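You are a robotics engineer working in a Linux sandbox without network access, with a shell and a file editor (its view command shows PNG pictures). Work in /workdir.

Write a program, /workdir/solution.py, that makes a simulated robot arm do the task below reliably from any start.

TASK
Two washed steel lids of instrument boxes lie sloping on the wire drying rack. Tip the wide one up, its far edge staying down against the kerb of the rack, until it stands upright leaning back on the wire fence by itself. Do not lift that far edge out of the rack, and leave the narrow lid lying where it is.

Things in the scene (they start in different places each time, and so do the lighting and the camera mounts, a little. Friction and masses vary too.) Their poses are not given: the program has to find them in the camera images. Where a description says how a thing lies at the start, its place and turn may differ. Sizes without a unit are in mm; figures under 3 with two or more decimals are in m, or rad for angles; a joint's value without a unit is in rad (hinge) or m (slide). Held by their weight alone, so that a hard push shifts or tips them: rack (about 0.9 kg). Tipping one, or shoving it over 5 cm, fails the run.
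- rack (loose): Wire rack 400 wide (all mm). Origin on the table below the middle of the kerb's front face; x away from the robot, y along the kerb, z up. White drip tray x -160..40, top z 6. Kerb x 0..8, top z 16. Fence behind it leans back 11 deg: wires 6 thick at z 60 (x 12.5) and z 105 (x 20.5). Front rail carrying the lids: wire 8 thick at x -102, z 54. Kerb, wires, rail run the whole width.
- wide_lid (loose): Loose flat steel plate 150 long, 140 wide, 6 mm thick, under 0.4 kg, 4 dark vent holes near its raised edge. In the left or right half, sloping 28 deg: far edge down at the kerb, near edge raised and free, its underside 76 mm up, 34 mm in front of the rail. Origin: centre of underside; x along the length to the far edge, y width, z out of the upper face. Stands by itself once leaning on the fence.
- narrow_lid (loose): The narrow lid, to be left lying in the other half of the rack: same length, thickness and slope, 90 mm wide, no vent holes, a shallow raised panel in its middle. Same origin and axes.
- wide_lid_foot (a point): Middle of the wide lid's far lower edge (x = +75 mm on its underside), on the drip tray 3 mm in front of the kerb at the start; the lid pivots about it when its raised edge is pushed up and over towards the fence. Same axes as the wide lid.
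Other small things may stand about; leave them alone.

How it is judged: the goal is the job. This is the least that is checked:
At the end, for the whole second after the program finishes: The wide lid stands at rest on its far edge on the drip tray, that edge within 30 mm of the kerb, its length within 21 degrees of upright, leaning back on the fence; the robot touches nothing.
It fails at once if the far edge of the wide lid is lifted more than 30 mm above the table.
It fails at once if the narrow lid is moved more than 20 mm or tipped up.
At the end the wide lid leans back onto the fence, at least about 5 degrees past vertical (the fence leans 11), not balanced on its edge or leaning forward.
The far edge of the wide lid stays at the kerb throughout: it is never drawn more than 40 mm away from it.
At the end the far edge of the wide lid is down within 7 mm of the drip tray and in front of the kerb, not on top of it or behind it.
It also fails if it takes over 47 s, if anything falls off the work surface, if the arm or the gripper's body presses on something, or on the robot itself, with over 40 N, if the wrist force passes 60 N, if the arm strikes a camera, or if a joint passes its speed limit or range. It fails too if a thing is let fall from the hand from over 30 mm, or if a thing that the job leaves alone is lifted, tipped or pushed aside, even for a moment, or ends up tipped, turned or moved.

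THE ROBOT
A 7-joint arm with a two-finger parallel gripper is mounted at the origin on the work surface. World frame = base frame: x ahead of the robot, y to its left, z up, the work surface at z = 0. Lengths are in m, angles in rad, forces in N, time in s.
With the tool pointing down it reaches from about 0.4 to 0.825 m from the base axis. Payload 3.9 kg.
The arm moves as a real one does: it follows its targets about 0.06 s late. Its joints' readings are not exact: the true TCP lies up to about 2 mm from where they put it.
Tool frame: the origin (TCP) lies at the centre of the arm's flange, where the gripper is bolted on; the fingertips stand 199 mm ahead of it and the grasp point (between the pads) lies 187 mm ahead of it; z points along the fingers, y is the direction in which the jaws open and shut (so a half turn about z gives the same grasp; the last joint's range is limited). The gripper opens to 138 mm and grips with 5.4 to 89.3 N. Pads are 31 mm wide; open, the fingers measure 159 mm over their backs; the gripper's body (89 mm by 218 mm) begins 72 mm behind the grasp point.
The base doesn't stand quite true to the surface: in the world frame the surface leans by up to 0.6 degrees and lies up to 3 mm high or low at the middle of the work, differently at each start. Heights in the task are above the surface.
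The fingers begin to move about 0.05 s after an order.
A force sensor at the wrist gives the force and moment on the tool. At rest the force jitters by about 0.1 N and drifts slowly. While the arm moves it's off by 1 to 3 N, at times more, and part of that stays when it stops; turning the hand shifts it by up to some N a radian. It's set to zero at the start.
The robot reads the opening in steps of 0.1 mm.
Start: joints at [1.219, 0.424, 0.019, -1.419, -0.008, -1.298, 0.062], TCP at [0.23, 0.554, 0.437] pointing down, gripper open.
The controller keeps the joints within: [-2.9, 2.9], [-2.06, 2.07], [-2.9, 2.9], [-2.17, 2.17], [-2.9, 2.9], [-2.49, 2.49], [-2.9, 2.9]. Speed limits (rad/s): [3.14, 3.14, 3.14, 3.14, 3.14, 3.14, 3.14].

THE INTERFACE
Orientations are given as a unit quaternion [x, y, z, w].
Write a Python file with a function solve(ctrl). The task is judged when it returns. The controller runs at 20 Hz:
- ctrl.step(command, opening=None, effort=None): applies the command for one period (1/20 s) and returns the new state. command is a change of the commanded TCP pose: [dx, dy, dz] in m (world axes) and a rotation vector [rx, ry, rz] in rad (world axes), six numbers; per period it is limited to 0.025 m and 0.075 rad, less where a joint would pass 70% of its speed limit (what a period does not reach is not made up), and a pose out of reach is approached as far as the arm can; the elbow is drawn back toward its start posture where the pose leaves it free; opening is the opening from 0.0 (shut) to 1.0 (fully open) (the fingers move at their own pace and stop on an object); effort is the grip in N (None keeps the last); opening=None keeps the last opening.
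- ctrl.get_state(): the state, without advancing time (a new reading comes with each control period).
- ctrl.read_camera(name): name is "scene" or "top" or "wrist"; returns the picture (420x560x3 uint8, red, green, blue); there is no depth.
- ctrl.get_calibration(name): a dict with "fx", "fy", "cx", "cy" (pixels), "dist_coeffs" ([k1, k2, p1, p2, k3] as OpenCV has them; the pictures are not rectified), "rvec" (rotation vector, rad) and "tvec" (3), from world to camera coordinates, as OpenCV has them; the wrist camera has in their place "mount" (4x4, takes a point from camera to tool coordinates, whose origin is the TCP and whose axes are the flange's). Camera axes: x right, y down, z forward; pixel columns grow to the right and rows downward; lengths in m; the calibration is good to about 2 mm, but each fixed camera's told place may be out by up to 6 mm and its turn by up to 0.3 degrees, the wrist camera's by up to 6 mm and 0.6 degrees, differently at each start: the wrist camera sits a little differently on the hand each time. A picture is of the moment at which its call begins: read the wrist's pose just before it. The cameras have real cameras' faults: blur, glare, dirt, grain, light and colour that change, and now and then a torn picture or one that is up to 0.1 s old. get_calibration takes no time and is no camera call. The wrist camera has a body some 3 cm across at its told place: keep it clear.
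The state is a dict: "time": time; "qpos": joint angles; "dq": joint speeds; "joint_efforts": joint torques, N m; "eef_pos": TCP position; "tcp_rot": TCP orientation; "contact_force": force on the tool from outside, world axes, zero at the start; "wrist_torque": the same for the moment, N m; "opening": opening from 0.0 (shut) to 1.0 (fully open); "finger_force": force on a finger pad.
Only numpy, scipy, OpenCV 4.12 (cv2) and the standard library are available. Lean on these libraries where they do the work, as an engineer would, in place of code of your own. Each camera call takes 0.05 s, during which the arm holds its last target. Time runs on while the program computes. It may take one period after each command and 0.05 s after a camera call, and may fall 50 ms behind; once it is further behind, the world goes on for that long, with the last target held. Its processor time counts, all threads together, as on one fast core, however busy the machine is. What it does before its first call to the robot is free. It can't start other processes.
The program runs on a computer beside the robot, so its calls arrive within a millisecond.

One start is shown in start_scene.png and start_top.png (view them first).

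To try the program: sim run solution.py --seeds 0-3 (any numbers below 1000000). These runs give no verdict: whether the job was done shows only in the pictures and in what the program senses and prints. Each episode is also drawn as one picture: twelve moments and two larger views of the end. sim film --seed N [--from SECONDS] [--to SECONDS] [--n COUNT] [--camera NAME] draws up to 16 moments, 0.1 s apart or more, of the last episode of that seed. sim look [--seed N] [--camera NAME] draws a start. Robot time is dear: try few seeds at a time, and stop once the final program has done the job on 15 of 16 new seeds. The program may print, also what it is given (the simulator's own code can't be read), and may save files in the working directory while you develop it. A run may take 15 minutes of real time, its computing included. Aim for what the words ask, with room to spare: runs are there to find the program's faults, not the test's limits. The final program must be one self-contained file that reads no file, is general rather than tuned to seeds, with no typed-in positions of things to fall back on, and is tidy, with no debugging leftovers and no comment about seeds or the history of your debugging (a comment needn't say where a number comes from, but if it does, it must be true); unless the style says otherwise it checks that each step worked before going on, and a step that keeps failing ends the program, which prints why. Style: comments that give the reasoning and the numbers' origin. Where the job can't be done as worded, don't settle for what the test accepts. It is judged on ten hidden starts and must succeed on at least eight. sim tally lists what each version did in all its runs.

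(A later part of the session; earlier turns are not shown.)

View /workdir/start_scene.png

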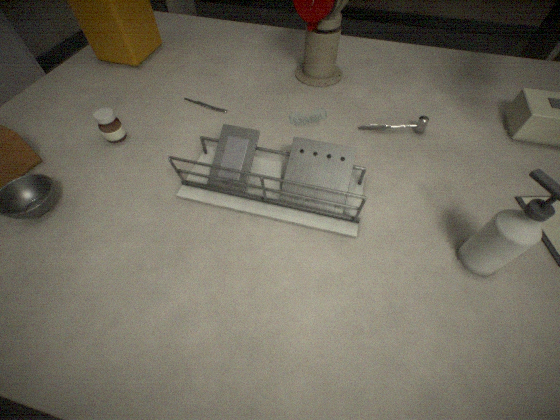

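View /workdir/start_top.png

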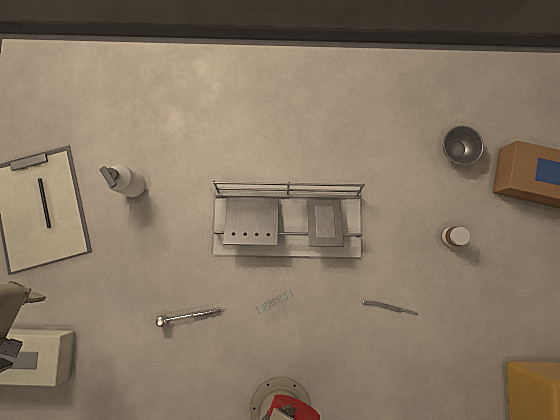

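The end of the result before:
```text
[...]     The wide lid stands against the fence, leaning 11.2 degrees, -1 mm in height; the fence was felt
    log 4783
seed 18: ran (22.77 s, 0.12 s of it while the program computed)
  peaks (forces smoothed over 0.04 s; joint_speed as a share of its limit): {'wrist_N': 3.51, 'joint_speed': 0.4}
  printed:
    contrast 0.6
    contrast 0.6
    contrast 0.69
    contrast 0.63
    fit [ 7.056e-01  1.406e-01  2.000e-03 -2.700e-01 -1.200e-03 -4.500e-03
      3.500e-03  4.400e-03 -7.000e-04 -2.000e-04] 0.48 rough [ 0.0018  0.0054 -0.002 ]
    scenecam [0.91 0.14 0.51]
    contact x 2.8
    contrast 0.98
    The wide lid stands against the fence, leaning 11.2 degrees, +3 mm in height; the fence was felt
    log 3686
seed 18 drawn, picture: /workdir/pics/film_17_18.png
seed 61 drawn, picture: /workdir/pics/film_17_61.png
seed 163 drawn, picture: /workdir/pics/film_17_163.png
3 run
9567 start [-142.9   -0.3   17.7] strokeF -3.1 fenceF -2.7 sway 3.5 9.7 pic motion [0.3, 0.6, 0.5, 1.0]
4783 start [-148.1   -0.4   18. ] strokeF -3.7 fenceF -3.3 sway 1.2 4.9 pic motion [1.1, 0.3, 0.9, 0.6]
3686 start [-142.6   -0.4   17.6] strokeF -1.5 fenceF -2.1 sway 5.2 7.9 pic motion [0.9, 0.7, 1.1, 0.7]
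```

```bash
cd /workdir; sim run solution.py --seeds 5001-5008 | tee dev/o1.txt
cat > dev/mont.py <<'E'
import sys,re,cv2,numpy as np
fs=re.findall(r'picture: (\S+)',open(sys.argv[1]).read());rows=[]
for f in fs:
    im=cv2.imread(f);a=im[:225,:300];b=im[450:675,900:];w=cv2.resize(im[675:,:600],(600,450))
    d=np.dstack([cv2.cvtColor(x,cv2.COLOR_BGR2GRAY) for x in (a,a,b)]);d=cv2.resize(np.clip(d*(130/np.median(d)),0,255).astype('uint8'),(600,450),interpolation=cv2.INTER_CUBIC)
    t=np.hstack([d[:340,50:550],w[:340,50:600]]).copy();cv2.putText(t,f.split('_')[-1],(5,330),0,.7,(0,255,255),2);rows.append(t)
cv2.imwrite('dev/m.png',np.vstack([np.hstack(rows[i:i+2]) for i in range(0,len(rows),2)]))
E
python3 dev/mont.py dev/o1.txt
```

View /workdir/dev/m.png

```text
seed 5001: ran (24.18 s, 0.23 s of it while the program computed)
  peaks (forces smoothed over 0.04 s; joint_speed as a share of its limit): {'wrist_N': 3.06, 'joint_speed': 0.4}
  printed:
    The wide lid stands against the fence, leaning 11.0 degrees, -1 mm in height; the fence was felt
seed 5002: ran (23.62 s, 0.12 s of it while the program computed)
  peaks (forces smoothed over 0.04 s; joint_speed as a share of its limit): {'wrist_N': 3.64, 'joint_speed': 0.4}
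  printed:
    The wide lid stands against the fence, leaning 11.7 degrees, -1 mm in height; the fence was felt
seed 5003: ran (23.92 s, 0.33 s of it while the program computed)
  peaks (forces smoothed over 0.04 s; joint_speed as a share of its limit): {'wrist_N': 4.05, 'joint_speed': 0.41}
  printed:
    The wide lid stands against the fence, leaning 11.1 degrees, -1 mm in height; the fence was felt
seed 5004: ran (24.24 s, 0.34 s of it while the program computed)
  peaks (forces smoothed over 0.04 s; joint_speed as a share of its limit): {'wrist_N': 3.52, 'joint_speed': 0.4}
  printed:
    The wide lid stands against the fence, leaning 10.9 degrees, +0 mm in height; the fence was felt
seed 5005: ran (23.25 s, 0.1 s of it while the program computed)
  peaks (forces smoothed over 0.04 s; joint_speed as a share of its limit): {'wrist_N': 4.7, 'joint_speed': 0.41}
  printed:
    The wide lid stands against the fence, leaning 11.4 degrees, +0 mm in height; the fence was felt
seed 5006: ran (24.32 s, 0.17 s of it while the program computed)
  peaks (forces smoothed over 0.04 s; joint_speed as a share of its limit): {'wrist_N': 3.87, 'joint_speed': 0.4}
  printed:
    The wide lid stands against the fence, leaning 10.7 degrees, -0 mm in height; the fence was felt
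seed 5007: ran (23.94 s, 0.24 s of it while the program computed)
  peaks (forces smoothed over 0.04 s; joint_speed as a share of its limit): {'wrist_N': 4.57, 'joint_speed': 0.41}
  printed:
    The wide lid stands against the fence, leaning 11.3 degrees, -0 mm in height; the fence was felt
seed 5008: ran (23.08 s, 0.13 s of it while the program computed)
  peaks (forces smoothed over 0.04 s; joint_speed as a share of its limit): {'wrist_N': 3.38, 'joint_speed': 0.41}
  printed:
    The wide lid stands against the fence, leaning 10.9 degrees, +1 mm in height; the fence was felt
seed 5001 drawn, picture: /workdir/pics/film_25_5001.png
seed 5002 drawn, picture: /workdir/pics/film_25_5002.png
seed 5003 drawn, picture: /workdir/pics/film_25_5003.png
seed 5004 drawn, picture: /workdir/pics/film_25_5004.png
seed 5005 drawn, picture: /workdir/pics/film_25_5005.png
seed 5006 drawn, picture: /workdir/pics/film_25_5006.png
seed 5007 drawn, picture: /workdir/pics/film_25_5007.png
seed 5008 drawn, picture: /workdir/pics/film_25_5008.png
8 run
```

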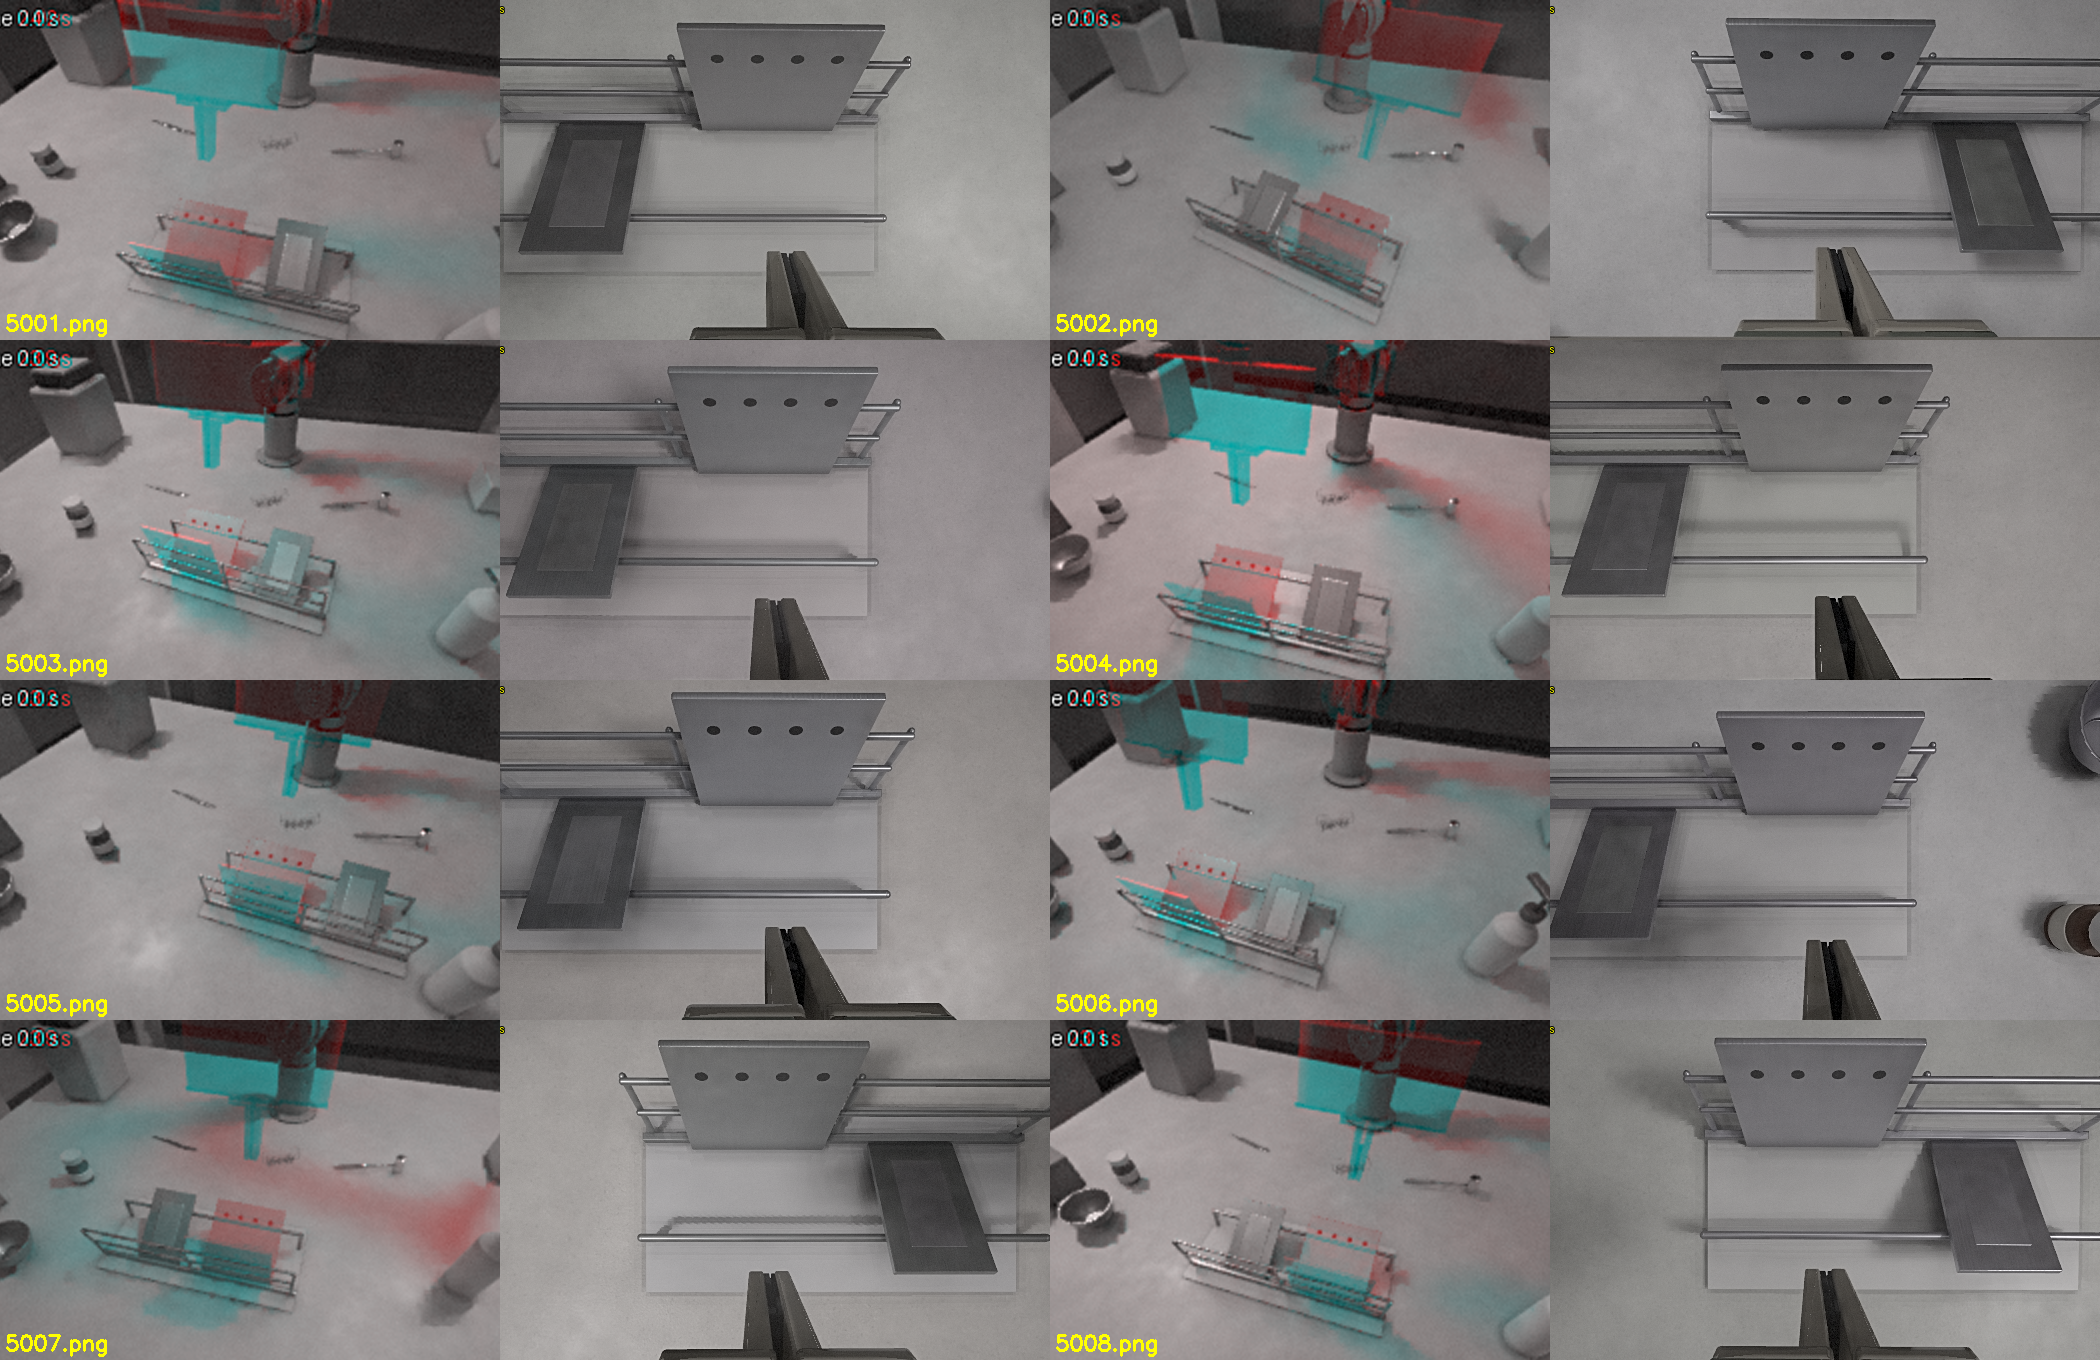

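```bash
cd /workdir; sim run solution.py --seeds 5009-5016 | tee dev/o2.txt | grep -v drawn; python3 dev/mont.py dev/o2.txt; sim tally; awk 'length>105' solution.py
```

View /workdir/dev/m.png

```text
seed 5009: ran (23.26 s, 0.26 s of it while the program computed)
  peaks (forces smoothed over 0.04 s; joint_speed as a share of its limit): {'wrist_N': 3.7, 'joint_speed': 0.4}
  printed:
    The wide lid stands against the fence, leaning 11.0 degrees, -0 mm in height; the fence was felt
seed 5010: ran (21.24 s, 0.44 s of it while the program computed)
  peaks (forces smoothed over 0.04 s; joint_speed as a share of its limit): {'wrist_N': 2.76, 'joint_speed': 0.41}
  printed:
    Stopped: the wide lid's holes are not found
seed 5011: ran (24.17 s, 0.32 s of it while the program computed)
  peaks (forces smoothed over 0.04 s; joint_speed as a share of its limit): {'wrist_N': 4.5, 'joint_speed': 0.41}
  printed:
    The wide lid stands against the fence, leaning 10.9 degrees, +1 mm in height; the fence was felt
seed 5012: ran (23.31 s, 0.31 s of it while the program computed)
  peaks (forces smoothed over 0.04 s; joint_speed as a share of its limit): {'wrist_N': 2.92, 'joint_speed': 0.4}
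  printed:
    The wide lid stands against the fence, leaning 11.2 degrees, -3 mm in height; the fence was felt
seed 5013: ran (22.88 s, 0.13 s of it while the program computed)
  peaks (forces smoothed over 0.04 s; joint_speed as a share of its limit): {'wrist_N': 2.77, 'joint_speed': 0.41}
  printed:
    The wide lid stands against the fence, leaning 11.3 degrees, +1 mm in height; the fence was felt
seed 5014: ran (23.23 s, 0.08 s of it while the program computed)
  peaks (forces smoothed over 0.04 s; joint_speed as a share of its limit): {'wrist_N': 4.03, 'joint_speed': 0.41}
  printed:
    The wide lid stands against the fence, leaning 11.4 degrees, -1 mm in height; the fence was felt
seed 5015: ran (24.84 s, 0.34 s of it while the program computed)
  peaks (forces smoothed over 0.04 s; joint_speed as a share of its limit): {'wrist_N': 3.34, 'joint_speed': 0.4}
  printed:
    The wide lid stands against the fence, leaning 10.6 degrees, +1 mm in height; the fence was felt
seed 5016: ran (23.54 s, 0.19 s of it while the program computed)
  peaks (forces smoothed over 0.04 s; joint_speed as a share of its limit): {'wrist_N': 3.19, 'joint_speed': 0.4}
  printed:
    The wide lid stands against the fence, leaning 11.4 degrees, -1 mm in height; the fence was felt
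8 run
version 1, dev/p0.py: 1 runs, on seeds 0; peak wrist force 1 N, highest fall 0 mm, largest shift of a thing to be left alone 0 mm
version 2, dev/p1.py: 1 runs, on seeds 0; peak wrist force 4 N, highest fall 0 mm, largest shift of a thing to be left alone 0 mm
version 3, dev/t.py: 1 runs, on seeds 0; peak wrist force 5 N, highest fall 0 mm, largest shift of a thing to be left alone 3 mm
version 4, dev/t.py: 3 runs, on seeds 15,36,39; peak wrist force 10 N, highest fall 0 mm, largest shift of a thing to be left alone 0 mm
version 5, dev/t.py: 4 runs, on seeds 39,61,81,123; peak wrist force 5 N, highest fall 0 mm, largest shift of a thing to be left alone 1 mm
version 6, dev/inj_a.py: 1 runs, on seeds 163; peak wrist force 13 N, highest fall 0 mm, largest shift of a thing to be left alone 0 mm
version 7, dev/inj_b.py: 1 runs, on seeds 19; peak wrist force 4 N, highest fall 0 mm, largest shift of a thing to be left alone 0 mm
version 8, dev/inj_a.py: 1 runs, on seeds 163; peak wrist force 7 N, highest fall 0 mm, largest shift of a thing to be left alone 0 mm
version 9, dev/t.py: 1 runs, on seeds 163; peak wrist force 5 N, highest fall 0 mm, largest shift of a thing to be left alone 1 mm
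version 10, dev/t.py: 3 runs, on seeds 18,61,163; peak wrist force 4 N, highest fall 0 mm, largest shift of a thing to be left alone 0 mm
version 11, solution.py as it stands: 16 runs, on seeds 5001-5016; peak wrist force 5 N, highest fall 0 mm, largest shift of a thing to be left alone 0 mm
```

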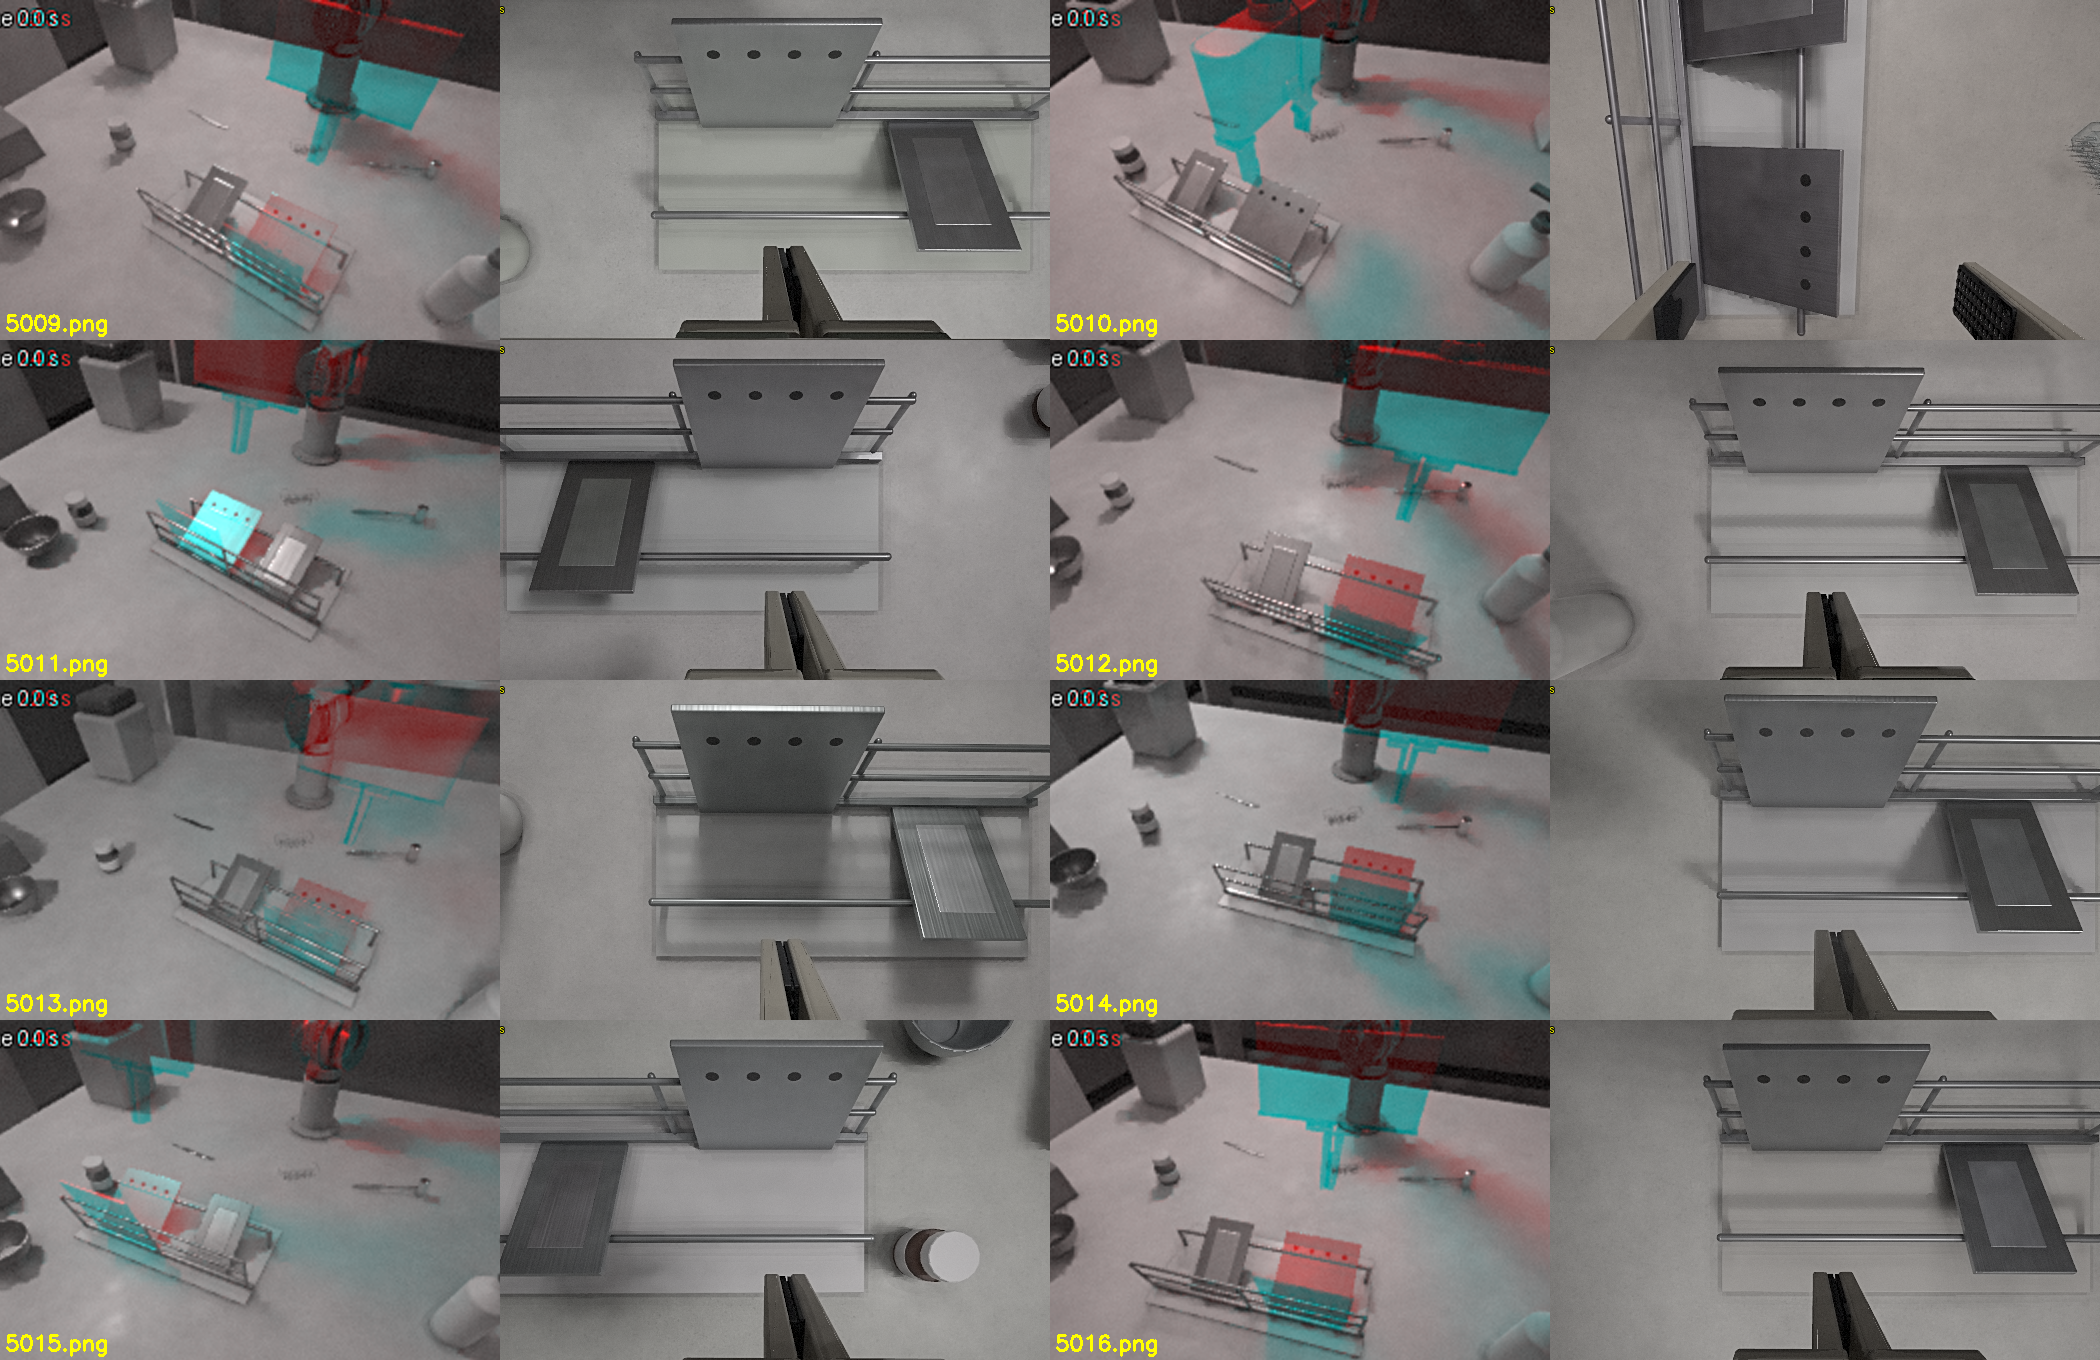

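```bash
cd /workdir; a=$(sim look --seed 5010 --camera wrist | sed 's/picture: //'); b=$(sim look --seed 5010 --camera top | sed 's/picture: //'); python3 -c "
import cv2,numpy as np
a=cv2.imread('$a');print(a.mean());a=np.clip(a*(120/a.mean()),0,255).astype('uint8')
cv2.imwrite('dev/z.png',cv2.resize(np.hstack([a,cv2.imread('$b')]),None,fx=1.5,fy=1.5))"
```

View /workdir/dev/z.png

View /workdir/pics/film_33_5010.png

```text
11.586335034013606
```

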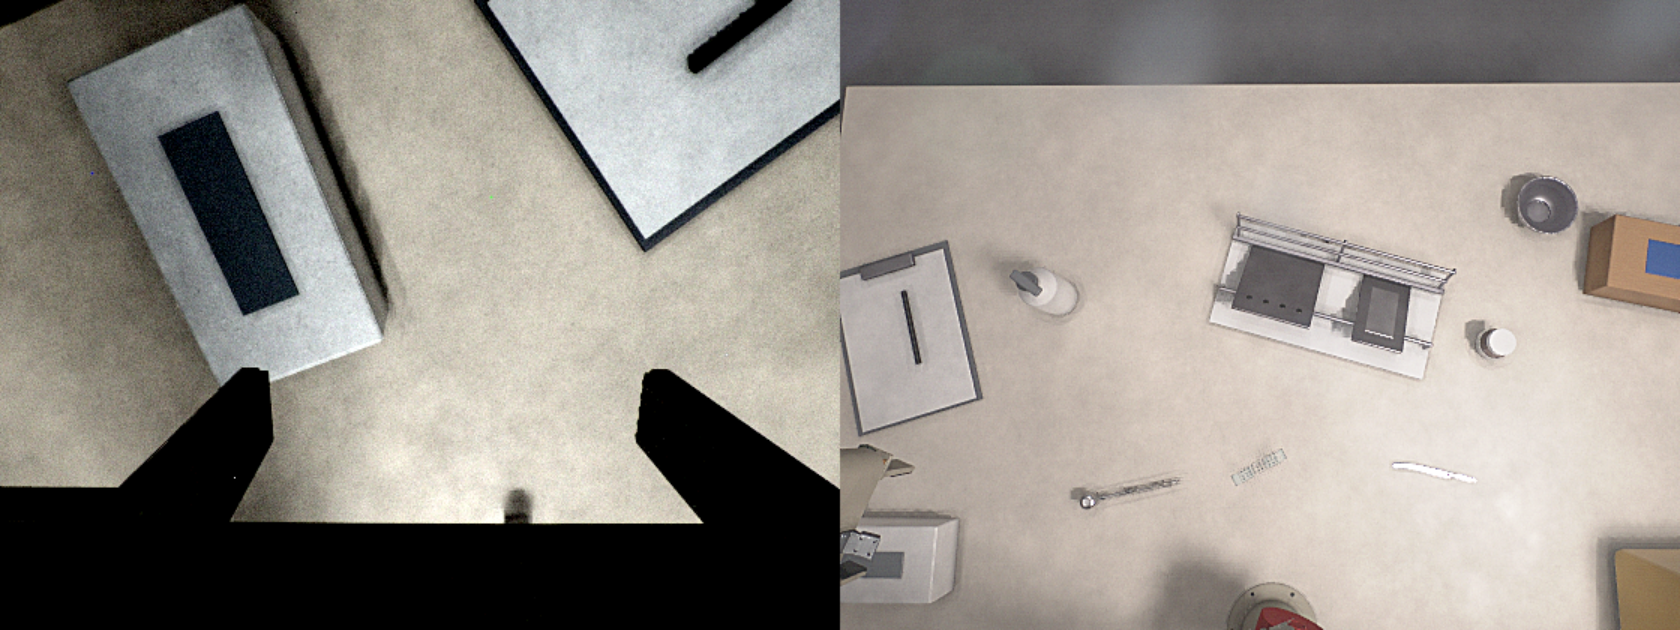

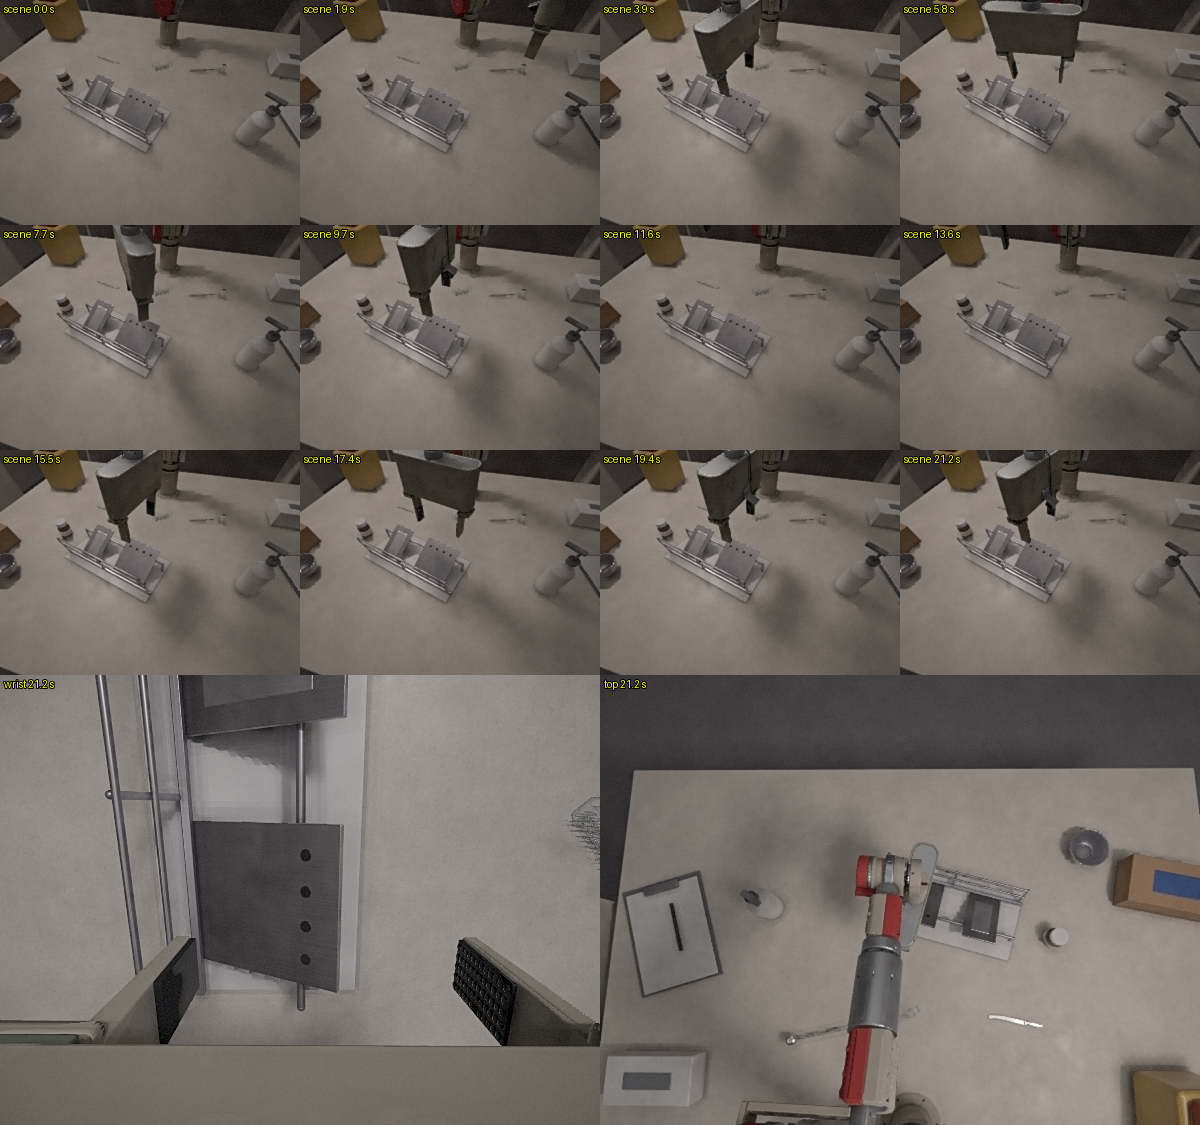

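```bash
cd /workdir; for s in $(seq 5001 5016) $(seq 0 43); do f=$(sim look --seed $s --camera wrist | sed 's/picture: //'); python3 -c "
import cv2;print($s,round(cv2.imread('$f')[:330].mean()),end=' | ')"; done
```

```text
5001 93 | 5002 101 | 5003 115 | 5004 38 | 5005 56 | 5006 145 | 5007 202 | 5008 100 | 5009 124 | 5010 14 | 5011 18 | 5012 114 | 5013 27 | 5014 70 | 5015 66 | 5016 78 | 0 151 | 1 16 | 2 106 | 3 58 | 4 117 | 5 16 | 6 114 | 7 70 | 8 104 | 9 111 | 10 126 | 11 124 | 12 16 | 13 109 | 14 101 | 15 127 | 16 105 | 17 36 | 18 26 | 19 24 | 20 17 | 21 14 | 22 14 | 23 165 | 24 165 | 25 76 | 26 111 | 27 132 | 28 85 | 29 109 | 30 104 | 31 19 | 32 43 | 33 80 | 34 114 | 35 149 | 36 120 | 37 107 | 38 34 | 39 107 | 40 107 | 41 27 | 42 128 | 43 110 |
```

```bash
cd /workdir; python3 - <<'E'
import pickle,cv2,numpy as np
for t in('3686','8653'):
    log,pics,marks,cal=pickle.load(open(f'dev/logs/{t}.pkl','rb'))
    print(t,[(round(s['time'],1),round(float(im[:330].mean()))) for n,s,im in pics if n=='wrist'])
log,pics,marks,cal=pickle.load(open('dev/logs/3686.pkl','rb'));w=[im[:,:,::-1] for n,s,im in pics if n=='wrist']
cv2.imwrite('dev/z.png',np.vstack([np.hstack([w[0],w[3]]),np.hstack([w[6],w[9]])]))
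E
```

View /workdir/dev/z.png

```text
3686 [(3.3, 34), (3.4, 35), (3.4, 35), (5.6, 29), (5.6, 29), (5.7, 29), (7.8, 31), (7.9, 32), (7.9, 32), (21.3, 26), (21.4, 28), (21.4, 28)]
8653 [(3.4, 116), (3.5, 112), (3.5, 112), (5.7, 114), (5.7, 114), (5.8, 114), (7.9, 113), (8.0, 112), (8.0, 111), (21.4, 111), (21.5, 110), (21.5, 111)]
```

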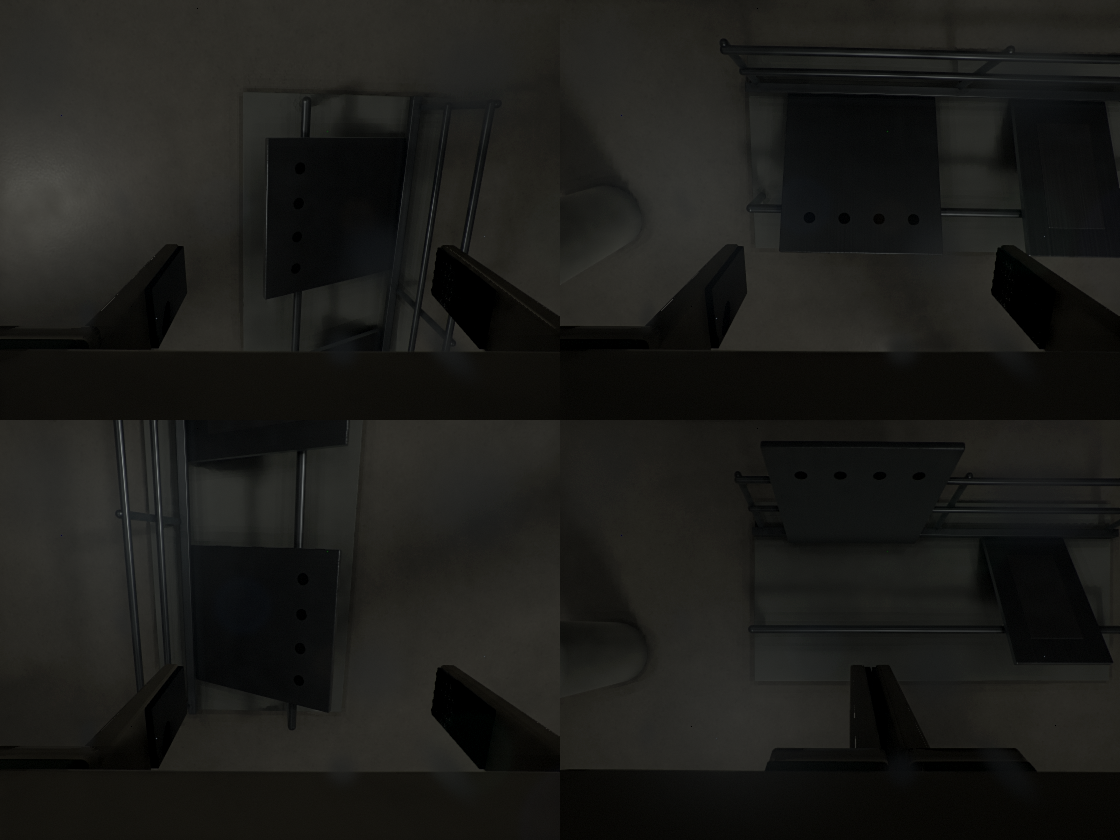

